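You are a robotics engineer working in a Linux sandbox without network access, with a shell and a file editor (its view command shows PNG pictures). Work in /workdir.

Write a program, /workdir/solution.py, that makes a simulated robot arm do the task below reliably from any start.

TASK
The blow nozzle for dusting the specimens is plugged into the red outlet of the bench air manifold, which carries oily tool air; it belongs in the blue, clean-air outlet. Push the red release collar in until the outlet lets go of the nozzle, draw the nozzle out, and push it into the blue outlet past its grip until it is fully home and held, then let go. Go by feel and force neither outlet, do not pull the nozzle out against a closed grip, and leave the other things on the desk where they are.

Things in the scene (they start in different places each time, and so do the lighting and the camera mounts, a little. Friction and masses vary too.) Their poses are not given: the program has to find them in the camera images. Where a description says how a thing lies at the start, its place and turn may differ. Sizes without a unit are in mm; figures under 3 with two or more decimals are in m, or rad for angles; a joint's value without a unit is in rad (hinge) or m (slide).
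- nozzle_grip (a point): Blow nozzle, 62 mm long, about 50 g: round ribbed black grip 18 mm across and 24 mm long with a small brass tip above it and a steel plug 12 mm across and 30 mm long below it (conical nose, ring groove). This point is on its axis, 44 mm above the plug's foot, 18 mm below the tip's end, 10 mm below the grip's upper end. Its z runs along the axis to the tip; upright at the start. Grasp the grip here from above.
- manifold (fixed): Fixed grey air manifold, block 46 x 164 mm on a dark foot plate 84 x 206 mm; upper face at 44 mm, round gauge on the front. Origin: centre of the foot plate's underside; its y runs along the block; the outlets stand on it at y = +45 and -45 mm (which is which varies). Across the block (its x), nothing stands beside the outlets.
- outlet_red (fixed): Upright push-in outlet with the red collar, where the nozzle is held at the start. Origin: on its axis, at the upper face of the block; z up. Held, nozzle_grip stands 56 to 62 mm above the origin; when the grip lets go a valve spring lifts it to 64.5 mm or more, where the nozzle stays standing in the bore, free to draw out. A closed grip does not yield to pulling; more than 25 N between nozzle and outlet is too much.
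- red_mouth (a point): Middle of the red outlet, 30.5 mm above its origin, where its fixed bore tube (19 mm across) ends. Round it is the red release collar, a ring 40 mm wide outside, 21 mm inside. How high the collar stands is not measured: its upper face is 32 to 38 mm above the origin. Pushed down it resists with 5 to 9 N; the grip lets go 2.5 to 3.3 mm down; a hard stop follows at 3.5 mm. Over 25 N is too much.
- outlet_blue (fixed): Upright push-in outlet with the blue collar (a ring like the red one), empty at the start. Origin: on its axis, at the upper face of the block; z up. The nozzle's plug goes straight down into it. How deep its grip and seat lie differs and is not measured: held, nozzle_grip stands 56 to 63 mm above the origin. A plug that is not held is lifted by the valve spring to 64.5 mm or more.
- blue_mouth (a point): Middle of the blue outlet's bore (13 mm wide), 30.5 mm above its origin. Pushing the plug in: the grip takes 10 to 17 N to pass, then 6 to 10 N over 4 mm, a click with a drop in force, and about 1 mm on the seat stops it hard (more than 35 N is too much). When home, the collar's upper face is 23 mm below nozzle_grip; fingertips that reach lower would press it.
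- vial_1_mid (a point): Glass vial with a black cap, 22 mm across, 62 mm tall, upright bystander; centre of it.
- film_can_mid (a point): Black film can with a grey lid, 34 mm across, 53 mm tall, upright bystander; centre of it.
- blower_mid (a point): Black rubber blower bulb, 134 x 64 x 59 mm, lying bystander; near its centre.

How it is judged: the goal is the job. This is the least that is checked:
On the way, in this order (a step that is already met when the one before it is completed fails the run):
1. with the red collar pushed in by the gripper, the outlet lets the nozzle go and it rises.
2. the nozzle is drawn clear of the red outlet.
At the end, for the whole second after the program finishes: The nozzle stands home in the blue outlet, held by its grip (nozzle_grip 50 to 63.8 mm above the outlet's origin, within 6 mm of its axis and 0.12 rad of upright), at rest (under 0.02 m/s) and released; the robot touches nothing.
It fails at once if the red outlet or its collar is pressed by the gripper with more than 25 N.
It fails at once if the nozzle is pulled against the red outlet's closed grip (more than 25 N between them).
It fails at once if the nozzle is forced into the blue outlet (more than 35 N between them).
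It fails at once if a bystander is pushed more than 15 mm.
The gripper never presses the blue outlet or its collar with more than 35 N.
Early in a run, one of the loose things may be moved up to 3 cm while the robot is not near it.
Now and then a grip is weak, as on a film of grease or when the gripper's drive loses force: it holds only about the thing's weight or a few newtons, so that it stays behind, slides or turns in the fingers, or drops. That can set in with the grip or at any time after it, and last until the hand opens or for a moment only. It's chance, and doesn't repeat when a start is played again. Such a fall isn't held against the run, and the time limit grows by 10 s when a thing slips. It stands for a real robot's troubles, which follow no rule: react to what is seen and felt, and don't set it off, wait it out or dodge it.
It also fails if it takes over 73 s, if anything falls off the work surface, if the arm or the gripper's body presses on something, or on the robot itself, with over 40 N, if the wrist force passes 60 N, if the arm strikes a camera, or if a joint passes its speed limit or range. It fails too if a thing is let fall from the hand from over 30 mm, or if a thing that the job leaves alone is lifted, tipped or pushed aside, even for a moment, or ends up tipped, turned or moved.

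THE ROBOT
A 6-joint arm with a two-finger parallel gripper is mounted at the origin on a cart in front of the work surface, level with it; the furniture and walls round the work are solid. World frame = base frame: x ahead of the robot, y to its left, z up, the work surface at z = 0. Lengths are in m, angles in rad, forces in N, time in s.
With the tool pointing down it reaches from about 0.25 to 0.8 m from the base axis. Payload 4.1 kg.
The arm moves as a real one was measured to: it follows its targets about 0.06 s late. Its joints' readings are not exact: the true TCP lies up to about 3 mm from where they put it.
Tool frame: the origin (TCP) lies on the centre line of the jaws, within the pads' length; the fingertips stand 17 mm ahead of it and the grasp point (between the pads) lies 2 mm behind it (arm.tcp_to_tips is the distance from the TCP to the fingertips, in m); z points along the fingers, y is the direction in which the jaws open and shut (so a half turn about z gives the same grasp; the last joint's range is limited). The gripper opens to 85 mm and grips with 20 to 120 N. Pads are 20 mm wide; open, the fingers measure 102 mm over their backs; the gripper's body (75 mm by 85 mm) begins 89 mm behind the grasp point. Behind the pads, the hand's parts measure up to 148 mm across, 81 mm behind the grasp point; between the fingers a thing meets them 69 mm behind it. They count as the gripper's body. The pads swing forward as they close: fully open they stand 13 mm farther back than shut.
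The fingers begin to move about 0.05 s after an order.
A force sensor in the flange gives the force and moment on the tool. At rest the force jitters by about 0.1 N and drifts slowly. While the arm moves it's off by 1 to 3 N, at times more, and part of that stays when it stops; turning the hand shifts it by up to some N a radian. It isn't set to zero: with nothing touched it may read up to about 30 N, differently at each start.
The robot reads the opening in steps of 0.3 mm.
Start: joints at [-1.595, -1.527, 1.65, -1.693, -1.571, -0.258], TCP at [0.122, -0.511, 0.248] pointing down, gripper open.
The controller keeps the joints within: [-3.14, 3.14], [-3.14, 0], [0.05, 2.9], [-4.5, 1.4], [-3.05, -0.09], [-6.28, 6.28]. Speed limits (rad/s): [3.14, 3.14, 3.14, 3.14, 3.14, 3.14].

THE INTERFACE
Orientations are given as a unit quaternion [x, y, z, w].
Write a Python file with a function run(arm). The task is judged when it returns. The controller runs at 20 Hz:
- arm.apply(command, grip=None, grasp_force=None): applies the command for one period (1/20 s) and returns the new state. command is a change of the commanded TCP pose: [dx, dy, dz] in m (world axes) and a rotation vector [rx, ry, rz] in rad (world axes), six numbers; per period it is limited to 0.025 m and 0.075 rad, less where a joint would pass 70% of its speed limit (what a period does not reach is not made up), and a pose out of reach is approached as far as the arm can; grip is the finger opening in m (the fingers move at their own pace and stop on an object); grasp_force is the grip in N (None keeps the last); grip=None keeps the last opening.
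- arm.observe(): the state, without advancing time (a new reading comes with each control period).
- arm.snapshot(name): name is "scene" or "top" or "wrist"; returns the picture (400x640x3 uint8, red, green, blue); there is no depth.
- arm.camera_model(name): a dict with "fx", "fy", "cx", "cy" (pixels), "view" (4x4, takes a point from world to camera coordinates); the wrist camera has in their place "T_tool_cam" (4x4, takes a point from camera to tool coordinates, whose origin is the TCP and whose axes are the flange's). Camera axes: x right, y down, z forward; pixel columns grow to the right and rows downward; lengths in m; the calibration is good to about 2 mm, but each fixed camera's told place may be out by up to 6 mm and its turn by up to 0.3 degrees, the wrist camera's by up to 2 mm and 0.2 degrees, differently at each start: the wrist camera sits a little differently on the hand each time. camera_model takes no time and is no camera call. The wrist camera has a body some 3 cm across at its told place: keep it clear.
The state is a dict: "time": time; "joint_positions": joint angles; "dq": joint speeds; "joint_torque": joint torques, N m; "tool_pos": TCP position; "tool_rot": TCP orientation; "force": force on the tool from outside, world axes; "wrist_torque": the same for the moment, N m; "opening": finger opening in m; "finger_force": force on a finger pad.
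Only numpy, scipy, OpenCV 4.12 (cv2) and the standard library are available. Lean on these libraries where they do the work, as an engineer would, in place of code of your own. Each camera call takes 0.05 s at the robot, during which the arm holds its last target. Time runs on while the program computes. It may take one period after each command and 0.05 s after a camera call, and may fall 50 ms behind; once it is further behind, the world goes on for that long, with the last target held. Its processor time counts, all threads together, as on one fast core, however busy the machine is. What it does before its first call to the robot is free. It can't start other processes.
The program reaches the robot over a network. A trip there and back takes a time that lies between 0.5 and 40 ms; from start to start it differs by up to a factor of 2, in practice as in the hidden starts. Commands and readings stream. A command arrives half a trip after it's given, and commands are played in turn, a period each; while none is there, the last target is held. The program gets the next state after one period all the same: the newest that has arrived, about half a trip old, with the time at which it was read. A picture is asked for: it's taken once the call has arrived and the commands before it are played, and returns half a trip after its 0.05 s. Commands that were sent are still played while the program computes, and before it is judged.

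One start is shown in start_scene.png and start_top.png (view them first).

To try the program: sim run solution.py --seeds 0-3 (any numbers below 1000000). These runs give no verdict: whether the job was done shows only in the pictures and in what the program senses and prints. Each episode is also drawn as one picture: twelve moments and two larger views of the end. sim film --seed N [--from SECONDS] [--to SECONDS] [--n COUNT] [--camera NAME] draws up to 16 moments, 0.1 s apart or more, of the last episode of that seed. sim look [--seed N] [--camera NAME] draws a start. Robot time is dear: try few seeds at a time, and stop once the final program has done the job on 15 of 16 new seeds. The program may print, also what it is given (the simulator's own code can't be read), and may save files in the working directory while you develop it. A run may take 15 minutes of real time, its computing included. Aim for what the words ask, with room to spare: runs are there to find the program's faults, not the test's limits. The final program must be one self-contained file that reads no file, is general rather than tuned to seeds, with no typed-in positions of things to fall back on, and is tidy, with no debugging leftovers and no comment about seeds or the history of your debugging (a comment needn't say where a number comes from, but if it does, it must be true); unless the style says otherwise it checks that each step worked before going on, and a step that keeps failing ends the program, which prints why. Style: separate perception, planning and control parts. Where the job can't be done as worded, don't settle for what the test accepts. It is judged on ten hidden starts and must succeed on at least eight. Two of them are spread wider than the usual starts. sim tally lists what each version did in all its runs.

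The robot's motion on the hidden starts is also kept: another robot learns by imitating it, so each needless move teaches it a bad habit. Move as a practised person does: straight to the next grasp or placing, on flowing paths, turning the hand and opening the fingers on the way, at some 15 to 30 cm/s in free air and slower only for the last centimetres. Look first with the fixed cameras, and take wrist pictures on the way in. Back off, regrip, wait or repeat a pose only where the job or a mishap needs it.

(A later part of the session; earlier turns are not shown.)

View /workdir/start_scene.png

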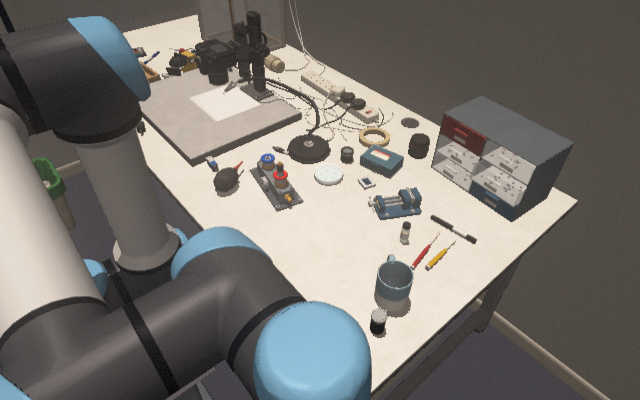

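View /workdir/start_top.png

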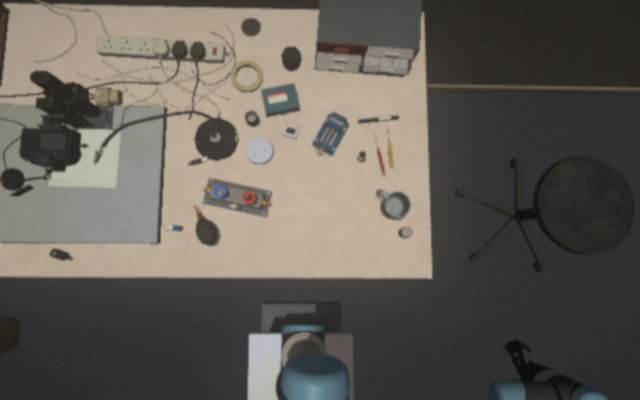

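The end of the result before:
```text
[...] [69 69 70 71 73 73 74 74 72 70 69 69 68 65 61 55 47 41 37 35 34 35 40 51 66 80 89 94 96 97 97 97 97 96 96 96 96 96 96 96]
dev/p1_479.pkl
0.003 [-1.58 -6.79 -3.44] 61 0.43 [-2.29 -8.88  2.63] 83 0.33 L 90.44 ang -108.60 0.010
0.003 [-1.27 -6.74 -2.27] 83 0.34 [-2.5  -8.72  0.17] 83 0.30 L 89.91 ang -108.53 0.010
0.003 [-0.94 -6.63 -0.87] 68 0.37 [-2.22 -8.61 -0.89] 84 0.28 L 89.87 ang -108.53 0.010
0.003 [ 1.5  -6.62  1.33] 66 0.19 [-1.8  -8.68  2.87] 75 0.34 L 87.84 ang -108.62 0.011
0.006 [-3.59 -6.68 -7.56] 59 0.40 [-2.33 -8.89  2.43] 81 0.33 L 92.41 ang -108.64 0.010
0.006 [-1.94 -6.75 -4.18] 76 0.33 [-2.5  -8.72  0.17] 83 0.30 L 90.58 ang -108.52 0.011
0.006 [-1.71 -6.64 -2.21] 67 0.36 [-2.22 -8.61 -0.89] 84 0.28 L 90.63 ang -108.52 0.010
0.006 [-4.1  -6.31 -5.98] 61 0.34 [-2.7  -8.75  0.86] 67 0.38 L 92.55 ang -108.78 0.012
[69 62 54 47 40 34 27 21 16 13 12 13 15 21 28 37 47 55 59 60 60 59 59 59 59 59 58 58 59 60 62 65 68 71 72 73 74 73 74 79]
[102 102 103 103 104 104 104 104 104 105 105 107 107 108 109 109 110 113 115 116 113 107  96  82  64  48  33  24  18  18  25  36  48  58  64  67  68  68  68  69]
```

```bash
cd /workdir; (sed '/^if __name__/,$d' dev/fit.py; sed -n '/^def blobs/,/return out/p' probe1.py; cat <<'E'
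def run(arm):
    D={'w':[]}
    for n in('top',): D[n]=(arm.snapshot(n),arm.camera_model(n))
    m=D['cam']=arm.camera_model('wrist')
    r,b=min(((r[0],b[0]) for r in blobs(*D['top'],'r') for b in blobs(*D['top'],'b')),key=lambda p:abs(np.linalg.norm(p[0]-p[1])-.09))
    s=arm.observe(); p=s['tool_pos'].copy(); R=Rot.from_quat(s['tool_rot'])
    x=(b-r)/np.linalg.norm(b-r); x*=np.sign(x@R.as_matrix()[:,0]); z=np.array([0,0,-1.])
    Rg=Rot.from_matrix(np.c_[x,np.cross(z,x),z])
    log=[]; tag='a'
    def step(d,rv=np.zeros(3),g=None,f=None):
        nonlocal p
        p=p+d; s=arm.apply(np.r_[d,rv],grip=g,grasp_force=f); log.append((tag,p.copy(),s)); return s
    def go(q,T,g=None,w=4):
        nonlocal R
        n=int(T*20); u=np.linspace(0,1,n+1); u=np.diff(10*u**3-15*u**4+6*u**5)
        rv=(Rg*R.inv()).as_rotvec(); d=q-p
        for k in u: step(d*k,rv*k,g)
        R=Rg
        for k in range(w): step(np.zeros(3))
    def pic():
        img=arm.snapshot('wrist'); s=arm.observe(); D['w'].append((img,s,tag))
        T=np.eye(4);T[:3,:3]=Rot.from_quat(s['tool_rot']).as_matrix();T[:3,3]=s['tool_pos']
        return View(img,m,T@m['T_tool_cam']),s
    F=lambda:np.mean([l[2]['force'] for l in log[-3:]],0)
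    go(np.r_[r[:2],0.18],3.5,0.026); v,s=pic()
    r=fit(v,fit(v,r,'r',.0045)[0],'r',.0045)[0]; b=fit(v,fit(v,b,'b',.0045)[0],'b',.0045)[0]
    e=[]
    for g in pads(v.img,m,s['opening']):
        k=np.argmin(g); e.append((k+np.argmax(np.gradient(g)[k:]))*1e-4)
    dy=(e[1]-e[0])/2; y=np.cross(z,x); print('dy',dy,r,b)
    d=(b-r)*[1,1,0]; d*=.09/np.linalg.norm(d); r=r-dy*y
    go(np.r_[r[:2],0.15],.6); go(np.r_[r[:2],0.105],1); pic(); f0=F(); tag='press'
    while p[2]>0.083:
        s=step(np.array([0,0,-0.0002 if log[-1][2]['force'][2]-f0[2]<2 else -0.0001]))
        if s['force'][2]-f0[2]>13: break
    tag='hold'; go(p,.1); pic(); zs=p[2]
    tag='up'; go(p+[0,0,0.018],.6); pic(); tag='close'
    for k in range(14): step(np.zeros(3),g=0.0,f=40)
    pic(); tag='lift'; f0=F(); zg=p[2]
    for k in range(30):
        s=step(np.array([0,0,0.0003]))
        if s['force'][2]-f0[2]<-8: print('stuck');pickle.dump(dict(D,log=log),open('dev/p2.pkl','wb'));return
    go(p+[0,0,0.025],.6); pic(); tag='over'; go(p+d,1); pic(); f0=F(); tag='ins'
    while p[2]>zg-0.014:
        s=step(np.array([0,0,-0.0004 if p[2]>zg+0.002 else -0.00015]))
        if s['force'][2]-f0[2]>22 or np.linalg.norm((s['force']-f0)[:2])>12: break
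    tag='hold';go(p,.1); pic(); tag='back'
    for k in range(20):
        s=step(np.array([0,0,0.00015]))
        if s['force'][2]-f0[2]<-5: break
    tag='open';go(p,.5,0.04); pic(); go(p+[0,0,.05],1);pic()
    pickle.dump(dict(D,log=log),open('dev/p2.pkl','wb'))
E
) > probe2.py; cat > dev/show2.py <<'E'
import pickle,numpy as np,cv2
from scipy.spatial.transform import Rotation as Rot
D=pickle.load(open('dev/p2.pkl','rb'));L=D['log']
f0=[l for l in L if l[0]=='a'][-1][2]['force']; R=Rot.from_quat(L[-1][2]['tool_rot']).as_matrix()*[1,-1,-1]
for t,p,s in L:
    if t!='a': print(t,'%.3f %.2f %.2f'%(s['time'],p[2]*1e3,s['tool_pos'][2]*1e3),((s['force']-f0)@R).round(1),'%.1f %.1f'%(s['opening']*1e3,s['finger_force']))
im=[cv2.resize(w[0][170:350,250:370],None,fx=3,fy=3,interpolation=cv2.INTER_CUBIC) for w in D['w']][1:11]
im+=[im[0]*0]*(10-len(im))
cv2.imwrite('a.png',np.vstack([np.hstack(im[:5]),np.hstack(im[5:])])[...,::-1])
E
sim run probe2.py --seeds 0; python3 dev/show2.py
```

View /workdir/a.png

```text
seed 0: ran (27.97 s)
  peaks (forces smoothed over 0.04 s; joint_speed as a share of its limit): {'wrist_N': 24.2, 'joint_speed': 0.35}
  printed:
    dy 0.0017500000000000003 [ 0.58 -0.07  0.08] [0.61 0.02 0.08]
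seed 0 drawn, picture: /workdir/pics/film_5_0.png
1 run
press 5.933 104.80 104.97 [-0.1 -0.2 -0.1] 26.0 0.0
press 5.983 104.60 104.86 [ 0.2 -0.3  0.2] 26.0 0.0
press 6.033 104.40 104.67 [-0.  -0.1 -0.1] 26.0 0.0
press 6.083 104.20 104.46 [-0.3 -0.3 -0.4] 26.0 0.0
press 6.133 104.00 104.26 [ 0.1 -0.4 -0.3] 26.0 0.0
press 6.183 103.80 104.04 [-0.  -0.3 -0. ] 26.0 0.0
press 6.233 103.60 103.85 [ 0.3 -0.2 -0.1] 26.0 0.0
press 6.283 103.40 103.66 [ 0.2 -0.5 -0.5] 26.0 0.0
press 6.333 103.20 103.45 [ 0.  -0.1 -0.2] 26.0 0.0
press 6.383 103.00 103.26 [-0.1 -0.  -0.2] 26.0 0.0
press 6.433 102.80 103.06 [ 0.1 -0.2 -0.1] 26.0 0.0
press 6.483 102.60 102.85 [ 0.  -0.3  0. ] 26.0 0.0
press 6.533 102.40 102.66 [ 0.3 -0.1  0.2] 26.0 0.0
press 6.583 102.20 102.46 [ 0.  -0.1  0.1] 26.0 0.0
press 6.633 102.00 102.26 [-0.1 -0.3  0.2] 26.0 0.0
press 6.683 101.80 102.05 [-0.2  0.2  0.1] 26.0 0.0
press 6.733 101.60 101.85 [-0.1 -0.   0.2] 26.0 0.0
press 6.783 101.40 101.66 [-0.1 -0.6  0. ] 26.0 0.0
press 6.833 101.20 101.46 [-0.1 -0.6  0.1] 26.0 0.0
press 6.883 101.00 101.24 [-0.3 -0.5  0.1] 26.0 0.0
press 6.933 100.80 101.06 [-0.3 -0.5  0.4] 26.0 0.0
press 6.983 100.60 100.86 [-0.2 -0.6  0.2] 26.0 0.0
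press 7.033 100.40 100.66 [ 0.3 -0.1 -0.1] 26.0 0.0
press 7.083 100.20 100.47 [-0.1 -0.3 -0.1] 26.0 0.0
press 7.133 100.00 100.26 [-0.1 -0.9  0.2] 26.0 0.0
press 7.183 99.80 100.05 [-0.2 -0.9  0.3] 26.0 0.0
press 7.233 99.60 99.86 [-0.5 -0.5  0. ] 26.0 0.0
press 7.283 99.40 99.65 [-0.4 -0.2  0. ] 26.0 0.0
press 7.333 99.20 99.46 [-0.  -0.3 -0.3] 26.0 0.0
press 7.383 99.00 99.25 [0.1 0.  0. ] 26.0 0.0
press 7.433 98.80 99.05 [ 0.  -0.1 -0. ] 26.0 0.0
press 7.483 98.60 98.85 [-0.1  0.1 -0.2] 26.0 0.0
press 7.533 98.40 98.65 [-0.3  0.1 -0.1] 26.0 0.0
press 7.583 98.20 98.46 [-0.3  0.4 -0.1] 26.0 0.0
press 7.633 98.00 98.26 [-0.2  0.1 -0.1] 26.0 0.0
press 7.683 97.80 98.05 [-0.2 -0.1 -0. ] 26.0 0.0
press 7.733 97.60 97.86 [-0.6  0.1 -0.1] 26.0 0.0
press 7.783 97.40 97.66 [-0.7  0.3 -0.6] 26.0 0.0
press 7.833 97.20 97.46 [-0.4  0.1  0.1] 26.0 0.0
press 7.883 97.00 97.26 [-0.2  0.3  0.2] 26.0 0.0
press 7.933 96.80 97.06 [-0.8  0.3 -0.1] 26.0 0.0
press 7.983 96.60 96.86 [-0.1  0.2 -0.2] 26.0 0.0
press 8.033 96.40 96.65 [-0.   0.2 -0.1] 26.0 0.0
press 8.083 96.20 96.46 [-0.6  0.4  0.1] 26.0 0.0
press 8.133 96.00 96.26 [-0.3  0.4 -0.2] 26.0 0.0
press 8.183 95.80 96.05 [-0.3  0.3  0.2] 26.0 0.0
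press 8.233 95.60 95.86 [-0.2  0.2  0.5] 26.0 0.0
press 8.283 95.40 95.65 [-0.1  0.   0.2] 26.0 0.0
press 8.333 95.20 95.46 [0.5 0.4 0.5] 26.0 0.0
press 8.383 95.00 95.27 [ 0.1 -0.3  0.6] 26.0 0.0
press 8.433 94.80 95.06 [ 0.5 -0.2  0.5] 26.0 0.0
press 8.483 94.60 94.86 [0.2 0.1 0.6] 26.0 0.0
press 8.533 94.40 94.66 [-0.2 -0.1  0.3] 26.0 0.0
press 8.583 94.20 94.46 [-0.2 -0.1  0.2] 26.0 0.0
press 8.633 94.00 94.26 [ 0.4  0.2 -0.1] 26.0 0.0
press 8.683 93.80 94.07 [ 0.3 -0.1  0.1] 26.0 0.0
press 8.733 93.60 93.85 [-0.1  0.3  0.5] 26.0 0.0
press 8.783 93.40 93.66 [-0.2  0.3  0.2] 26.0 0.0
press 8.833 93.20 93.46 [ 0.1 -0.2  0.1] 26.0 0.0
press 8.883 93.00 93.25 [ 0.  -0.2  0. ] 26.0 0.0
press 8.933 92.80 93.05 [ 0.3 -0.6  0.2] 26.0 0.0
press 8.983 92.60 92.96 [ 0.6 -1.9  5. ] 26.0 2.2
press 9.033 92.50 92.92 [ 0.7 -2.3  6. ] 26.0 2.7
press 9.083 92.40 92.82 [ 0.8 -2.8  5.8] 26.0 2.7
press 9.133 92.30 92.76 [ 0.6 -2.6  5.9] 26.0 2.8
press 9.183 92.20 92.67 [ 0.7 -2.7  6.1] 26.0 2.8
press 9.233 92.10 92.58 [ 0.7 -2.8  6.1] 26.0 2.9
press 9.283 92.00 92.48 [ 0.6 -2.6  6.4] 26.0 2.9
press 9.333 91.90 92.40 [ 0.5 -2.6  6.4] 26.0 3.0
press 9.383 91.80 92.29 [ 0.3 -2.6  6.3] 26.0 3.0
press 9.433 91.70 92.21 [ 0.7 -2.6  6.6] 26.0 3.1
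press 9.483 91.60 92.11 [ 0.6 -2.6  6.6] 26.0 3.1
press 9.533 91.50 92.00 [ 0.7 -2.4  6.3] 26.0 3.2
press 9.583 91.40 91.93 [ 0.7 -2.8  6.7] 26.0 3.2
press 9.633 91.30 91.82 [ 0.6 -2.7  6.8] 26.0 3.3
press 9.683 91.20 91.74 [ 0.9 -2.7  6.9] 26.0 3.3
press 9.733 91.10 91.63 [ 0.9 -2.9  6.9] 26.0 3.3
press 9.783 91.00 91.53 [ 1.1 -2.9  7. ] 26.0 3.4
press 9.833 90.90 91.44 [ 1.1 -2.8  7.4] 26.0 3.4
press 9.883 90.80 91.35 [ 1.2 -2.8  7.2] 26.0 3.5
press 9.933 90.70 91.25 [ 1.  -3.2  7.5] 26.0 3.5
press 9.983 90.60 91.16 [ 1.1 -3.1  7.6] 26.0 3.6
press 10.033 90.50 91.04 [ 0.7 -1.8  2.9] 26.0 1.3
press 10.083 90.40 90.83 [ 0.5 -2.6  7.2] 26.0 3.3
press 10.133 90.30 90.82 [ 0.7 -2.6  7.2] 26.0 3.4
press 10.183 90.20 90.72 [ 0.7 -2.8  7.3] 26.0 3.4
press 10.233 90.10 90.64 [ 0.8 -3.   7.5] 26.0 3.5
press 10.283 90.00 90.55 [ 0.7 -2.8  7.5] 26.0 3.5
press 10.333 89.90 90.46 [ 0.8 -2.8  7.5] 26.0 3.6
press 10.383 89.80 90.36 [ 0.9 -3.1  7.8] 26.0 3.6
press 10.433 89.70 90.26 [ 0.9 -2.9  7.8] 26.0 3.7
press 10.483 89.60 90.18 [ 0.6 -2.9  8. ] 26.0 3.7
press 10.533 89.50 90.08 [ 0.6 -3.1  7.9] 26.0 3.8
press 10.583 89.40 89.99 [ 0.7 -3.2  8.1] 26.0 3.8
press 10.633 89.30 89.89 [ 0.8 -3.   8.5] 26.0 3.8
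press 10.683 89.20 89.79 [ 0.5 -3.   8.5] 26.0 3.9
press 10.733 89.10 89.71 [ 0.8 -3.3  8.2] 26.0 3.9
press 10.783 89.00 89.61 [ 1.  -3.5  8.7] 26.0 4.0
press 10.833 88.90 89.52 [ 0.8 -3.5  8.8] 26.0 4.0
press 10.883 88.80 89.43 [ 0.6 -3.6  9.2] 26.0 4.1
press 10.933 88.70 89.38 [ 0.8 -4.2 10.9] 26.0 5.2
press 10.983 88.60 89.36 [ 0.6 -4.7 12.3] 26.0 5.8
press 11.033 88.50 89.33 [ 0.9 -5.5 13.6] 26.0 6.5
hold 11.083 88.50 89.32 [ 1.  -5.8 14.3] 26.0 7.0
hold 11.133 88.50 89.33 [ 1.1 -5.6 14.1] 26.0 6.9
hold 11.183 88.50 89.32 [ 0.8 -5.8 14. ] 26.0 6.8
hold 11.233 88.50 89.33 [ 0.7 -5.8 14. ] 26.0 6.8
hold 11.283 88.50 89.33 [ 1.  -5.7 13.9] 26.0 6.8
hold 11.333 88.50 89.32 [ 0.9 -5.9 14. ] 26.0 6.8
up 11.442 88.59 89.33 [ 1.  -5.8 13.7] 26.0 6.7
up 11.492 89.14 89.38 [ 0.8 -5.  11.1] 26.0 5.4
up 11.542 90.36 89.62 [ 0.7 -3.   6.8] 26.0 3.5
up 11.592 92.28 90.45 [ 0.1 -2.4  5.2] 26.0 2.5
up 11.642 94.74 92.00 [ 0.8 -1.3  3.2] 26.0 1.3
up 11.692 97.50 94.10 [1. 0. 0.] 26.0 0.0
up 11.742 100.26 96.65 [ 1.3  1.  -0.6] 26.0 0.0
up 11.792 102.72 99.36 [ 0.4  0.  -0.8] 26.0 0.0
up 11.842 104.64 101.95 [ 0.9 -0.  -0.4] 26.0 0.0
up 11.892 105.86 104.05 [ 0.6  1.  -0.8] 26.0 0.0
up 11.942 106.41 105.51 [-0.4  0.7 -0.4] 26.0 0.0
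up 11.992 106.50 106.31 [-0.1  0.3 -0.5] 26.0 0.0
up 12.042 106.50 106.56 [ 0.3  0.2 -0.8] 26.0 0.0
up 12.092 106.50 106.57 [-0.   0.5 -0.7] 26.0 0.0
up 12.142 106.50 106.53 [ 0.2  0.3 -1. ] 26.0 0.0
up 12.192 106.50 106.51 [ 0.2  0.3 -1. ] 26.0 0.0
close 12.300 106.50 106.51 [ 0.1  0.  -1.1] 26.0 0.0
close 12.350 106.50 106.51 [ 0.1  0.4 -1. ] 21.1 0.0
close 12.400 106.50 106.53 [ 0.4 -1.8  1.9] 15.1 41.6
close 12.450 106.50 106.61 [ 0.5 -1.6  1.8] 15.1 41.3
close 12.500 106.50 106.61 [ 0.3 -1.2  1.8] 15.1 41.3
close 12.550 106.50 106.63 [ 0.4 -1.3  1.7] 15.1 41.3
close 12.600 106.50 106.64 [ 0.3 -1.1  1.7] 15.1 41.3
close 12.650 106.50 106.63 [ 0.3 -1.3  1.7] 15.1 41.3
close 12.700 106.50 106.63 [ 0.2 -1.3  1.5] 15.1 41.3
close 12.750 106.50 106.64 [ 0.5 -1.5  1.7] 15.1 41.3
close 12.800 106.50 106.64 [ 0.2 -1.4  1.8] 15.1 41.3
close 12.850 106.50 106.64 [ 0.4 -1.5  1.6] 15.1 41.3
close 12.900 106.50 106.64 [ 0.1 -1.4  1.8] 15.1 41.3
close 12.950 106.50 106.64 [ 0.4 -1.6  1.5] 15.1 41.3
lift 13.058 106.80 106.66 [ 0.3 -1.2  1.4] 15.1 41.3
lift 13.108 107.10 106.81 [-0.  -0.7 -1.2] 15.1 41.1
lift 13.158 107.40 106.97 [ 0.2 -0.3 -1.6] 15.1 41.1
lift 13.208 107.70 107.22 [ 0.3 -0.3 -1.5] 15.1 41.1
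lift 13.258 108.00 107.49 [ 0.4 -0.5 -1.8] 15.1 41.1
lift 13.308 108.30 107.79 [ 0.6 -0.5 -1.8] 15.1 41.1
lift 13.358 108.60 108.10 [ 0.6 -0.8 -1.6] 15.1 41.1
lift 13.408 108.90 108.39 [ 0.7 -1.  -1.6] 15.1 41.1
lift 13.458 109.20 108.69 [ 0.4 -1.5 -1.4] 15.1 41.1
lift 13.508 109.50 108.99 [ 0.3 -1.5 -1.4] 15.1 41.1
lift 13.558 109.80 109.28 [ 0.5 -1.4 -1.4] 15.1 41.1
lift 13.608 110.10 109.59 [ 0.3 -1.2 -1.4] 15.1 41.1
lift 13.658 110.40 109.88 [ 0.8 -0.8 -1.5] 15.1 41.1
lift 13.708 110.70 110.19 [ 0.8 -1.  -1.5] 15.1 41.1
lift 13.758 111.00 110.48 [ 0.4 -0.7 -1.6] 15.1 41.1
lift 13.808 111.30 110.80 [ 0.6 -1.  -1.3] 15.1 41.1
lift 13.858 111.60 111.09 [ 0.6 -1.  -1.3] 15.1 41.1
lift 13.908 111.90 111.39 [ 0.3 -0.9 -0.9] 15.1 41.1
lift 13.958 112.20 111.71 [ 0.6 -1.5 -0.6] 15.1 41.1
lift 14.008 112.50 112.03 [ 0.1 -0.7 -0.9] 15.1 41.1
lift 14.058 112.80 112.36 [-0.3 -0.7 -1.1] 15.1 41.1
lift 14.108 113.10 112.64 [-0.1 -0.6 -0.9] 15.1 41.1
lift 14.158 113.40 112.96 [-0.2 -0.5 -1.1] 15.1 41.1
lift 14.208 113.70 113.25 [ 0.1 -0.3 -0.9] 15.1 41.1
lift 14.258 114.00 113.55 [ 0.2 -0.5 -1.3] 15.1 41.1
lift 14.308 114.30 113.86 [ 0.1 -0.6 -1. ] 15.1 41.1
lift 14.358 114.60 114.16 [ 0.3 -0.5 -1.3] 15.1 41.1
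lift 14.408 114.90 114.46 [ 0.3 -0.2 -1. ] 15.1 41.1
lift 14.458 115.20 114.75 [ 0.5 -0.1 -1.3] 15.1 41.1
lift 14.508 115.50 115.06 [ 0.1 -0.3 -0.6] 15.1 41.1
lift 14.558 115.63 115.35 [ 0.7 -0.2 -1. ] 15.1 41.1
lift 14.608 116.39 115.59 [ 0.7 -0.1 -1.3] 15.1 41.1
lift 14.658 118.09 116.13 [ 0.5 -0.5 -2.1] 15.1 41.1
lift 14.708 120.75 117.49 [ 0.3 -0.4 -2. ] 15.1 41.1
lift 14.758 124.17 119.82 [ 0.3 -0.2 -1.8] 15.1 41.1
lift 14.808 128.00 122.97 [-0.5  0.  -0.5] 15.1 41.1
lift 14.858 131.83 126.67 [ 1.  -0.6 -1.9] 15.1 41.1
lift 14.908 135.25 130.51 [ 1.3 -0.5 -1.8] 15.1 41.1
lift 14.958 137.91 134.10 [ 0.3 -0.7 -0.3] 15.1 41.1
lift 15.008 139.61 137.04 [ 0.7 -0.6 -0.9] 15.1 41.1
lift 15.058 140.37 139.08 [ 0.2 -0.6 -0.1] 15.1 41.1
lift 15.108 140.50 140.19 [ 0.2 -0.5 -0.4] 15.1 41.1
lift 15.158 140.50 140.52 [ 0.5 -0.7 -0.9] 15.1 41.1
lift 15.208 140.50 140.54 [ 0.7 -0.5 -0.9] 15.1 41.1
lift 15.258 140.50 140.49 [ 0.7 -0.5 -0.9] 15.1 41.1
lift 15.308 140.50 140.46 [ 0.6 -0.5 -0.9] 15.1 41.1
over 15.417 140.50 140.45 [ 0.9 -0.7 -0.8] 15.1 41.1
over 15.467 140.50 140.44 [ 1.  -0.3 -1. ] 15.1 41.1
over 15.517 140.50 140.45 [ 1.8 -0.7 -0.8] 15.1 41.1
over 15.567 140.50 140.43 [ 1.6  0.5 -0.9] 15.1 41.1
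over 15.617 140.50 140.43 [ 0.9  1.6 -0.1] 15.1 41.1
over 15.667 140.50 140.44 [ 0.8  1.2 -1.6] 15.1 41.1
over 15.717 140.50 140.46 [0.7 0.5 0.1] 15.1 41.1
over 15.767 140.50 140.46 [ 1.2  0.3 -0.9] 15.1 41.1
over 15.817 140.50 140.44 [ 1.   0.  -0.7] 15.1 41.1
over 15.867 140.50 140.42 [-0.5  0.2 -1.4] 15.1 41.1
over 15.917 140.50 140.45 [-0.6  0.7 -2. ] 15.1 41.1
over 15.967 140.50 140.45 [-0.3 -0.2 -1.5] 15.1 41.1
over 16.017 140.50 140.46 [ 1.1 -0.4 -0.8] 15.1 41.1
over 16.067 140.50 140.46 [ 0.2  0.8 -0.6] 15.1 41.1
over 16.117 140.50 140.45 [-0.3  0.4 -0.3] 15.1 41.1
over 16.167 140.50 140.50 [ 0.2  0.  -1. ] 15.1 41.1
over 16.217 140.50 140.45 [ 0.1 -0.  -0.7] 15.1 41.1
over 16.267 140.50 140.43 [ 0.3  0.2 -0.5] 15.1 41.1
over 16.317 140.50 140.41 [ 0.  -0.5 -0.7] 15.1 41.1
over 16.367 140.50 140.41 [ 1.  -0.5 -0.5] 15.1 41.1
over 16.417 140.50 140.42 [ 1.1 -0.5 -0.7] 15.1 41.1
over 16.467 140.50 140.43 [ 0.9 -0.7 -0.8] 15.1 41.1
over 16.517 140.50 140.42 [ 0.7 -0.6 -0.6] 15.1 41.1
over 16.567 140.50 140.43 [ 0.5 -0.4 -0.8] 15.1 41.1
ins 16.683 140.10 140.41 [ 0.7 -0.7 -0.8] 15.1 41.1
ins 16.733 139.70 140.18 [ 0.2 -0.6 -0.5] 15.1 41.1
ins 16.783 139.30 139.78 [ 0.7 -0.5 -1. ] 15.1 41.1
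ins 16.833 138.90 139.37 [ 0.3 -0.3 -1. ] 15.1 41.1
ins 16.883 138.50 138.96 [ 0.5  0.4 -0.5] 15.1 41.1
ins 16.933 138.10 138.56 [ 0.7  0.6 -0.7] 15.1 41.1
ins 16.983 137.70 138.16 [ 0.5  0.3 -0.4] 15.1 41.1
ins 17.033 137.30 137.76 [0.7 0.  0. ] 15.1 41.1
ins 17.083 136.90 137.37 [0.4 0.2 0.3] 15.1 41.1
ins 17.133 136.50 136.96 [ 0.3 -0.1  0.2] 15.1 41.1
ins 17.183 136.10 136.56 [ 0.4 -0.3 -0.4] 15.1 41.1
ins 17.233 135.70 136.15 [ 0.7  0.1 -0.2] 15.1 41.1
ins 17.283 135.30 135.75 [ 0.2 -0.1 -0.4] 15.1 41.1
ins 17.333 134.90 135.36 [ 0.5  0.  -0.8] 15.1 41.1
ins 17.383 134.50 134.95 [ 0.7  0.4 -0.7] 15.1 41.1
ins 17.433 134.10 134.55 [ 0.9  0.1 -0.9] 15.1 41.1
ins 17.483 133.70 134.16 [ 0.9  0.1 -1.1] 15.1 41.1
ins 17.533 133.30 133.76 [ 0.9  0.1 -1.6] 15.1 41.1
ins 17.583 132.90 133.36 [ 0.9 -0.2 -1.2] 15.1 41.1
ins 17.633 132.50 132.96 [ 0.5 -0.4 -1.6] 15.1 41.1
ins 17.683 132.10 132.55 [ 0.8 -0.9 -1.1] 15.1 41.1
ins 17.733 131.70 132.15 [ 0.5 -0.7 -1.2] 15.1 41.1
ins 17.783 131.30 131.77 [ 0.5 -0.7 -0.8] 15.1 41.1
ins 17.833 130.90 131.36 [ 0.1 -0.8 -0.8] 15.1 41.1
ins 17.883 130.50 130.96 [ 0.  -0.6 -0.9] 15.1 41.1
ins 17.933 130.10 130.56 [-0.1 -0.4 -0.4] 15.1 41.1
ins 17.983 129.70 130.16 [ 0.2 -0.6 -0.5] 15.1 41.1
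ins 18.033 129.30 129.77 [ 0.2 -0.  -0.1] 15.1 41.1
ins 18.083 128.90 129.36 [-0.3  0.1 -0.4] 15.1 41.1
ins 18.133 128.50 128.96 [-0.  -0.2 -0.2] 15.1 41.1
ins 18.183 128.10 128.57 [ 0.3  0.1 -0.8] 15.1 41.1
ins 18.233 127.70 128.15 [ 0.8 -0.1 -0.6] 15.1 41.1
ins 18.283 127.30 127.76 [ 0.1  0.4 -0.8] 15.1 41.1
ins 18.333 126.90 127.36 [ 0.6  0.5 -0.4] 15.1 41.1
ins 18.383 126.50 126.95 [-0.   0.3 -0.1] 15.1 41.1
ins 18.433 126.10 126.55 [ 0.7 -0.2 -0.1] 15.1 41.1
ins 18.483 125.70 126.16 [ 0.7  0.3 -0.5] 15.1 41.1
ins 18.533 125.30 125.76 [0.5 0.1 0.3] 15.1 41.1
ins 18.583 124.90 125.36 [0.3 0.1 0.1] 15.1 41.1
ins 18.633 124.50 124.96 [ 0.2 -0.1 -0.7] 15.1 41.1
ins 18.683 124.10 124.56 [ 0.1 -0.5 -0.3] 15.1 41.1
ins 18.733 123.70 124.15 [ 0.1 -0.4 -0.3] 15.1 41.1
ins 18.783 123.30 123.76 [-0.  -0.3 -0.2] 15.1 41.1
ins 18.833 122.90 123.36 [-0.2 -0.6 -0.4] 15.1 41.1
ins 18.883 122.50 122.96 [ 0.1  0.3 -0.3] 15.1 41.1
ins 18.933 122.10 122.56 [ 0.2  0.4 -0.8] 15.1 41.1
ins 18.983 121.70 122.16 [ 0.5  0.4 -0.7] 15.1 41.1
ins 19.033 121.30 121.75 [ 0.5  0.2 -0.6] 15.1 41.1
ins 19.083 120.90 121.35 [ 0.5  0.2 -0.7] 15.1 41.1
ins 19.133 120.50 120.96 [ 0.3  0.4 -0.4] 15.1 41.1
ins 19.183 120.10 120.55 [ 0.4 -0.3 -0.2] 15.1 41.1
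ins 19.233 119.70 120.16 [-0.3 -0.4 -0.1] 15.1 41.1
ins 19.283 119.30 119.77 [ 0.1 -0.4 -0.6] 15.1 41.1
ins 19.333 118.90 119.36 [ 0.4 -0.5 -1.2] 15.1 41.1
ins 19.383 118.50 118.96 [ 0.3 -0.5 -0.9] 15.1 41.1
ins 19.433 118.10 118.55 [ 0.1 -0.4 -0.6] 15.1 41.1
ins 19.483 117.70 118.15 [ 0.1 -0.3 -0.9] 15.1 41.1
ins 19.533 117.30 117.76 [ 0.  -0.1 -0.5] 15.1 41.1
ins 19.583 116.90 117.36 [-0.5  0.3 -0.5] 15.1 41.1
ins 19.633 116.50 116.96 [-0.8 -0.1 -0.2] 15.1 41.1
ins 19.683 116.10 116.56 [-0.4 -0.3 -0.2] 15.1 41.1
ins 19.733 115.70 116.16 [-0.2 -0.1  0.3] 15.1 41.1
ins 19.783 115.30 115.75 [-0.4  0.2  0. ] 15.1 41.1
ins 19.833 114.90 115.36 [ 0.1 -0.2 -0.4] 15.1 41.1
ins 19.883 114.50 114.96 [ 0.1 -0.4 -0.4] 15.1 41.1
ins 19.933 114.10 114.56 [-0.1 -0.3 -0.4] 15.1 41.1
ins 19.983 113.70 114.16 [ 0.3 -0.1 -0. ] 15.1 41.1
ins 20.033 113.30 113.76 [-0.  -0.1 -0.2] 15.1 41.1
ins 20.083 112.90 113.35 [-0.4 -0.4 -0.4] 15.1 41.1
ins 20.133 112.50 112.96 [-0.2 -0.1 -0. ] 15.1 41.1
ins 20.183 112.10 112.57 [-0.2 -0.1 -0.1] 15.1 41.1
ins 20.233 111.70 112.15 [ 0.2 -0.3 -0.5] 15.1 41.1
ins 20.283 111.30 111.79 [ 0.6 -0.9  3.7] 15.1 41.3
ins 20.333 110.90 111.60 [ 0.4 -1.9  4.5] 15.1 41.5
ins 20.383 110.50 111.29 [ 0.9 -2.3  5.6] 15.1 41.6
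ins 20.433 110.10 110.97 [ 1.1 -2.9  7.6] 15.1 41.8
ins 20.483 109.70 110.73 [ 1.2 -4.  10.2] 15.1 42.1
ins 20.533 109.30 110.50 [ 1.3 -4.4 11.4] 15.1 42.2
ins 20.583 108.90 110.17 [ 1.2 -4.9 12.3] 15.1 42.3
ins 20.633 108.50 109.84 [ 1.6 -5.1 12.4] 15.1 42.3
ins 20.683 108.35 109.51 [ 1.5 -5.  12.8] 15.1 42.4
ins 20.733 108.20 109.29 [ 1.1 -5.7 13. ] 15.1 42.4
ins 20.783 108.05 109.14 [ 1.5 -5.8 13.3] 15.1 42.4
ins 20.833 107.90 109.01 [ 1.5 -5.7 13.4] 15.1 42.3
ins 20.883 107.75 108.61 [ 1.3 -3.1  5.7] 15.1 41.7
ins 20.933 107.60 108.24 [ 1.1 -3.2  5.2] 15.1 41.7
ins 20.983 107.45 108.05 [ 1.2 -3.3  6.3] 15.1 41.7
ins 21.033 107.30 107.90 [ 0.8 -3.5  6.2] 15.1 41.7
ins 21.083 107.15 107.74 [ 1.2 -3.3  6.3] 15.1 41.7
ins 21.133 107.00 107.59 [ 0.8 -3.5  6.3] 15.1 41.7
ins 21.183 106.85 107.44 [ 0.8 -3.7  6.6] 15.1 41.7
ins 21.233 106.70 107.30 [ 0.8 -3.2  6.7] 15.1 41.7
ins 21.283 106.55 107.14 [ 0.5 -3.8  6.8] 15.1 41.7
ins 21.333 106.40 106.99 [ 0.7 -3.4  6.8] 15.1 41.7
ins 21.383 106.25 106.84 [ 0.8 -3.9  6.9] 15.1 41.7
ins 21.433 106.10 106.71 [ 0.8 -3.8  6.9] 15.1 41.7
ins 21.483 105.95 106.56 [ 0.7 -3.9  6.9] 15.1 41.7
ins 21.533 105.80 106.41 [ 0.5 -4.1  7. ] 15.1 41.7
ins 21.583 105.65 106.27 [ 0.7 -3.9  6.6] 15.1 41.7
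ins 21.633 105.50 106.12 [ 0.8 -3.6  6.5] 15.1 41.7
ins 21.683 105.35 105.97 [ 0.5 -3.7  6.5] 15.1 41.7
ins 21.733 105.20 105.82 [ 0.5 -3.8  6.6] 15.1 41.7
ins 21.783 105.05 105.67 [ 0.3 -3.6  7. ] 15.1 41.7
ins 21.833 104.90 105.54 [ 0.3 -3.7  7.1] 15.1 41.7
ins 21.883 104.75 105.38 [ 0.7 -3.8  7.5] 15.1 41.7
ins 21.933 104.60 105.24 [ 0.6 -3.7  7.7] 15.1 41.7
ins 21.983 104.45 105.08 [ 0.7 -4.   7.4] 15.1 41.7
ins 22.033 104.30 104.94 [ 0.6 -3.9  7.6] 15.1 41.7
ins 22.083 104.15 104.80 [ 0.7 -3.8  7.6] 15.1 41.7
ins 22.133 104.00 104.67 [ 0.8 -3.9  7.4] 15.1 41.7
ins 22.183 103.85 104.51 [ 0.7 -3.9  7.2] 15.1 41.7
ins 22.233 103.70 104.38 [ 0.8 -4.3  7.6] 15.1 41.7
ins 22.283 103.55 104.21 [ 0.7 -3.9  7.4] 15.1 41.7
ins 22.333 103.40 104.07 [ 0.4 -3.8  7.6] 15.1 41.7
ins 22.383 103.25 103.92 [ 0.6 -3.9  7.5] 15.1 41.7
ins 22.433 103.10 103.77 [ 0.2 -2.2  5.5] 15.1 41.6
ins 22.483 102.95 103.48 [ 0.6 -2.   2.6] 15.1 41.4
ins 22.533 102.80 103.27 [ 0.3 -2.7  6. ] 15.1 41.6
ins 22.583 102.65 103.22 [ 0.4 -3.1  6.7] 15.1 41.7
ins 22.633 102.50 103.10 [ 0.7 -3.2  6.5] 15.1 41.7
ins 22.683 102.35 102.99 [ 0.7 -3.   6.6] 15.1 41.7
ins 22.733 102.20 102.84 [ 0.5 -3.4  6.8] 15.1 41.7
ins 22.783 102.05 102.69 [ 0.7 -2.9  6.4] 15.1 41.7
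ins 22.833 101.90 102.62 [ 0.3 -3.7  9.2] 15.1 42.0
ins 22.883 101.75 102.57 [ 0.5 -4.4 10.4] 15.1 42.1
ins 22.933 101.60 102.53 [ 0.5 -5.1 11.9] 15.1 42.3
ins 22.983 101.45 102.49 [ 1.  -5.4 13.4] 15.1 42.4
ins 23.033 101.30 102.44 [ 1.2 -6.  15. ] 15.1 42.5
ins 23.083 101.15 102.39 [ 1.3 -6.4 16.3] 15.1 42.7
ins 23.133 101.00 102.36 [ 1.4 -6.6 17.8] 15.1 42.8
ins 23.183 100.85 102.30 [ 1.6 -7.6 19. ] 15.1 43.0
ins 23.233 100.70 102.27 [ 1.7 -7.9 20.6] 15.1 43.1
ins 23.283 100.55 102.21 [ 1.9 -8.5 21.9] 15.1 43.2
hold 23.333 100.55 102.19 [ 1.6 -8.9 22.9] 15.1 43.4
hold 23.383 100.55 102.18 [ 1.8 -8.8 22.6] 15.1 43.3
hold 23.433 100.55 102.19 [ 1.7 -8.8 22.6] 15.1 43.3
hold 23.483 100.55 102.19 [ 1.7 -8.6 22.5] 15.1 43.3
hold 23.533 100.55 102.20 [ 1.6 -9.  22.5] 15.1 43.3
hold 23.583 100.55 102.18 [ 1.6 -8.7 22.3] 15.1 43.3
back 23.692 100.70 102.20 [ 2.  -8.8 22.1] 15.1 43.3
back 23.742 100.85 102.24 [ 1.6 -7.9 20.1] 15.1 43.2
back 23.792 101.00 102.29 [ 1.5 -7.3 18.6] 15.1 43.0
back 23.842 101.15 102.32 [ 1.4 -6.5 17.2] 15.1 42.8
back 23.892 101.30 102.36 [ 1.3 -6.1 15.4] 15.1 42.7
back 23.942 101.45 102.41 [ 0.9 -5.3 14.3] 15.1 42.6
back 23.992 101.60 102.46 [ 1.1 -5.2 12.6] 15.1 42.4
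back 24.042 101.75 102.50 [ 1.  -4.8 11. ] 15.1 42.3
back 24.092 101.90 102.56 [ 0.9 -4.   9.7] 15.1 42.1
back 24.142 102.05 102.59 [ 0.9 -3.5  8.4] 15.1 42.0
back 24.192 102.20 102.64 [ 0.8 -3.   7. ] 15.1 41.9
back 24.242 102.35 102.68 [ 0.7 -2.1  5.7] 15.1 41.7
back 24.292 102.50 102.76 [ 0.7 -2.1  5.5] 15.1 41.7
back 24.342 102.65 102.87 [ 1.1 -2.   5.8] 15.1 41.7
back 24.392 102.80 103.00 [ 0.7 -2.2  5.6] 15.1 41.7
back 24.442 102.95 103.16 [ 1.1 -2.3  5.7] 15.1 41.7
back 24.492 103.10 103.30 [ 0.9 -2.1  4.4] 15.1 41.6
back 24.542 103.25 103.35 [ 0.6 -1.5  2.7] 15.1 41.4
back 24.592 103.40 103.39 [ 0.3 -0.9  1.7] 15.1 41.3
back 24.642 103.55 103.44 [ 0.2 -0.6 -0.3] 15.1 41.1
open 24.692 103.55 103.45 [ 0.2 -0.3 -1.3] 15.1 41.0
open 24.742 103.55 103.31 [ 0.6 -0.6 -0.2] 19.9 0.0
open 24.792 103.55 103.46 [ 0.3 -0.6  0.1] 27.2 0.0
open 24.842 103.55 103.53 [-0.3 -0.2  0.3] 34.7 0.0
open 24.892 103.55 103.55 [-0.2 -0.4 -0.1] 39.9 0.0
open 24.942 103.55 103.54 [-0.  -0.4 -0.3] 39.9 0.0
open 24.992 103.55 103.55 [ 0.2 -0.6 -0.1] 39.9 0.0
open 25.042 103.55 103.54 [ 0.2 -0.4  0.1] 39.9 0.0
open 25.092 103.55 103.55 [-0.1 -0.6 -0.2] 39.9 0.0
open 25.142 103.55 103.56 [ 0.2 -0.4  0. ] 39.9 0.0
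open 25.192 103.55 103.55 [-0.1 -0.5 -0.1] 39.9 0.0
open 25.242 103.55 103.55 [ 0.1 -0.5  0.1] 39.9 0.0
open 25.292 103.55 103.56 [-0.  -0.4  0.2] 39.9 0.0
open 25.342 103.55 103.55 [-0.1 -0.6 -0. ] 39.9 0.0
open 25.458 103.61 103.56 [ 0.1 -0.9 -0.3] 39.9 0.0
open 25.508 103.98 103.61 [ 0.2 -0.3 -0. ] 39.9 0.0
open 25.558 104.88 103.88 [ 0.  -0.6 -0.6] 39.9 0.0
open 25.608 106.45 104.60 [ 0.2  0.2 -0.8] 39.9 0.0
open 25.658 108.73 105.94 [-0.2 -0.6 -0.9] 39.9 0.0
open 25.708 111.70 107.98 [ 0.4 -1.  -0.4] 39.9 0.0
open 25.758 115.31 110.73 [-0.3 -0.4  0.4] 39.9 0.0
open 25.808 119.42 114.14 [ 0.5 -0.4 -0.8] 39.9 0.0
open 25.858 123.89 118.09 [-0.1 -0.3 -0.7] 39.9 0.0
open 25.908 128.55 122.46 [-0.2  0.1 -0.3] 39.9 0.0
open 25.958 133.21 127.07 [0.7 0.3 0.2] 39.9 0.0
open 26.008 137.68 131.75 [ 0.5 -0.8  0.3] 39.9 0.0
open 26.058 141.79 136.29 [ 1.  -0.6  0.2] 39.9 0.0
open 26.108 145.40 140.54 [0.6 0.9 0.4] 39.9 0.0
open 26.158 148.37 144.31 [ 1.   1.1 -1.6] 39.9 0.0
open 26.208 150.65 147.51 [ 1.  -0.2 -1.1] 39.9 0.0
open 26.258 152.22 150.02 [ 0.4 -0.3 -0.5] 39.9 0.0
open 26.308 153.12 151.82 [ 0.3 -0.  -0.9] 39.9 0.0
open 26.358 153.49 152.92 [ 0.8 -0.  -0.6] 39.9 0.0
open 26.408 153.55 153.47 [ 0.6 -0.3 -0.7] 39.9 0.0
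open 26.458 153.55 153.62 [ 0.6 -0.5 -0.5] 39.9 0.0
open 26.508 153.55 153.61 [ 0.6 -0.3 -0.6] 39.9 0.0
open 26.558 153.55 153.58 [ 0.1 -0.6 -0.8] 39.9 0.0
open 26.608 153.55 153.55 [ 0.8 -0.1 -0.6] 39.9 0.0
```

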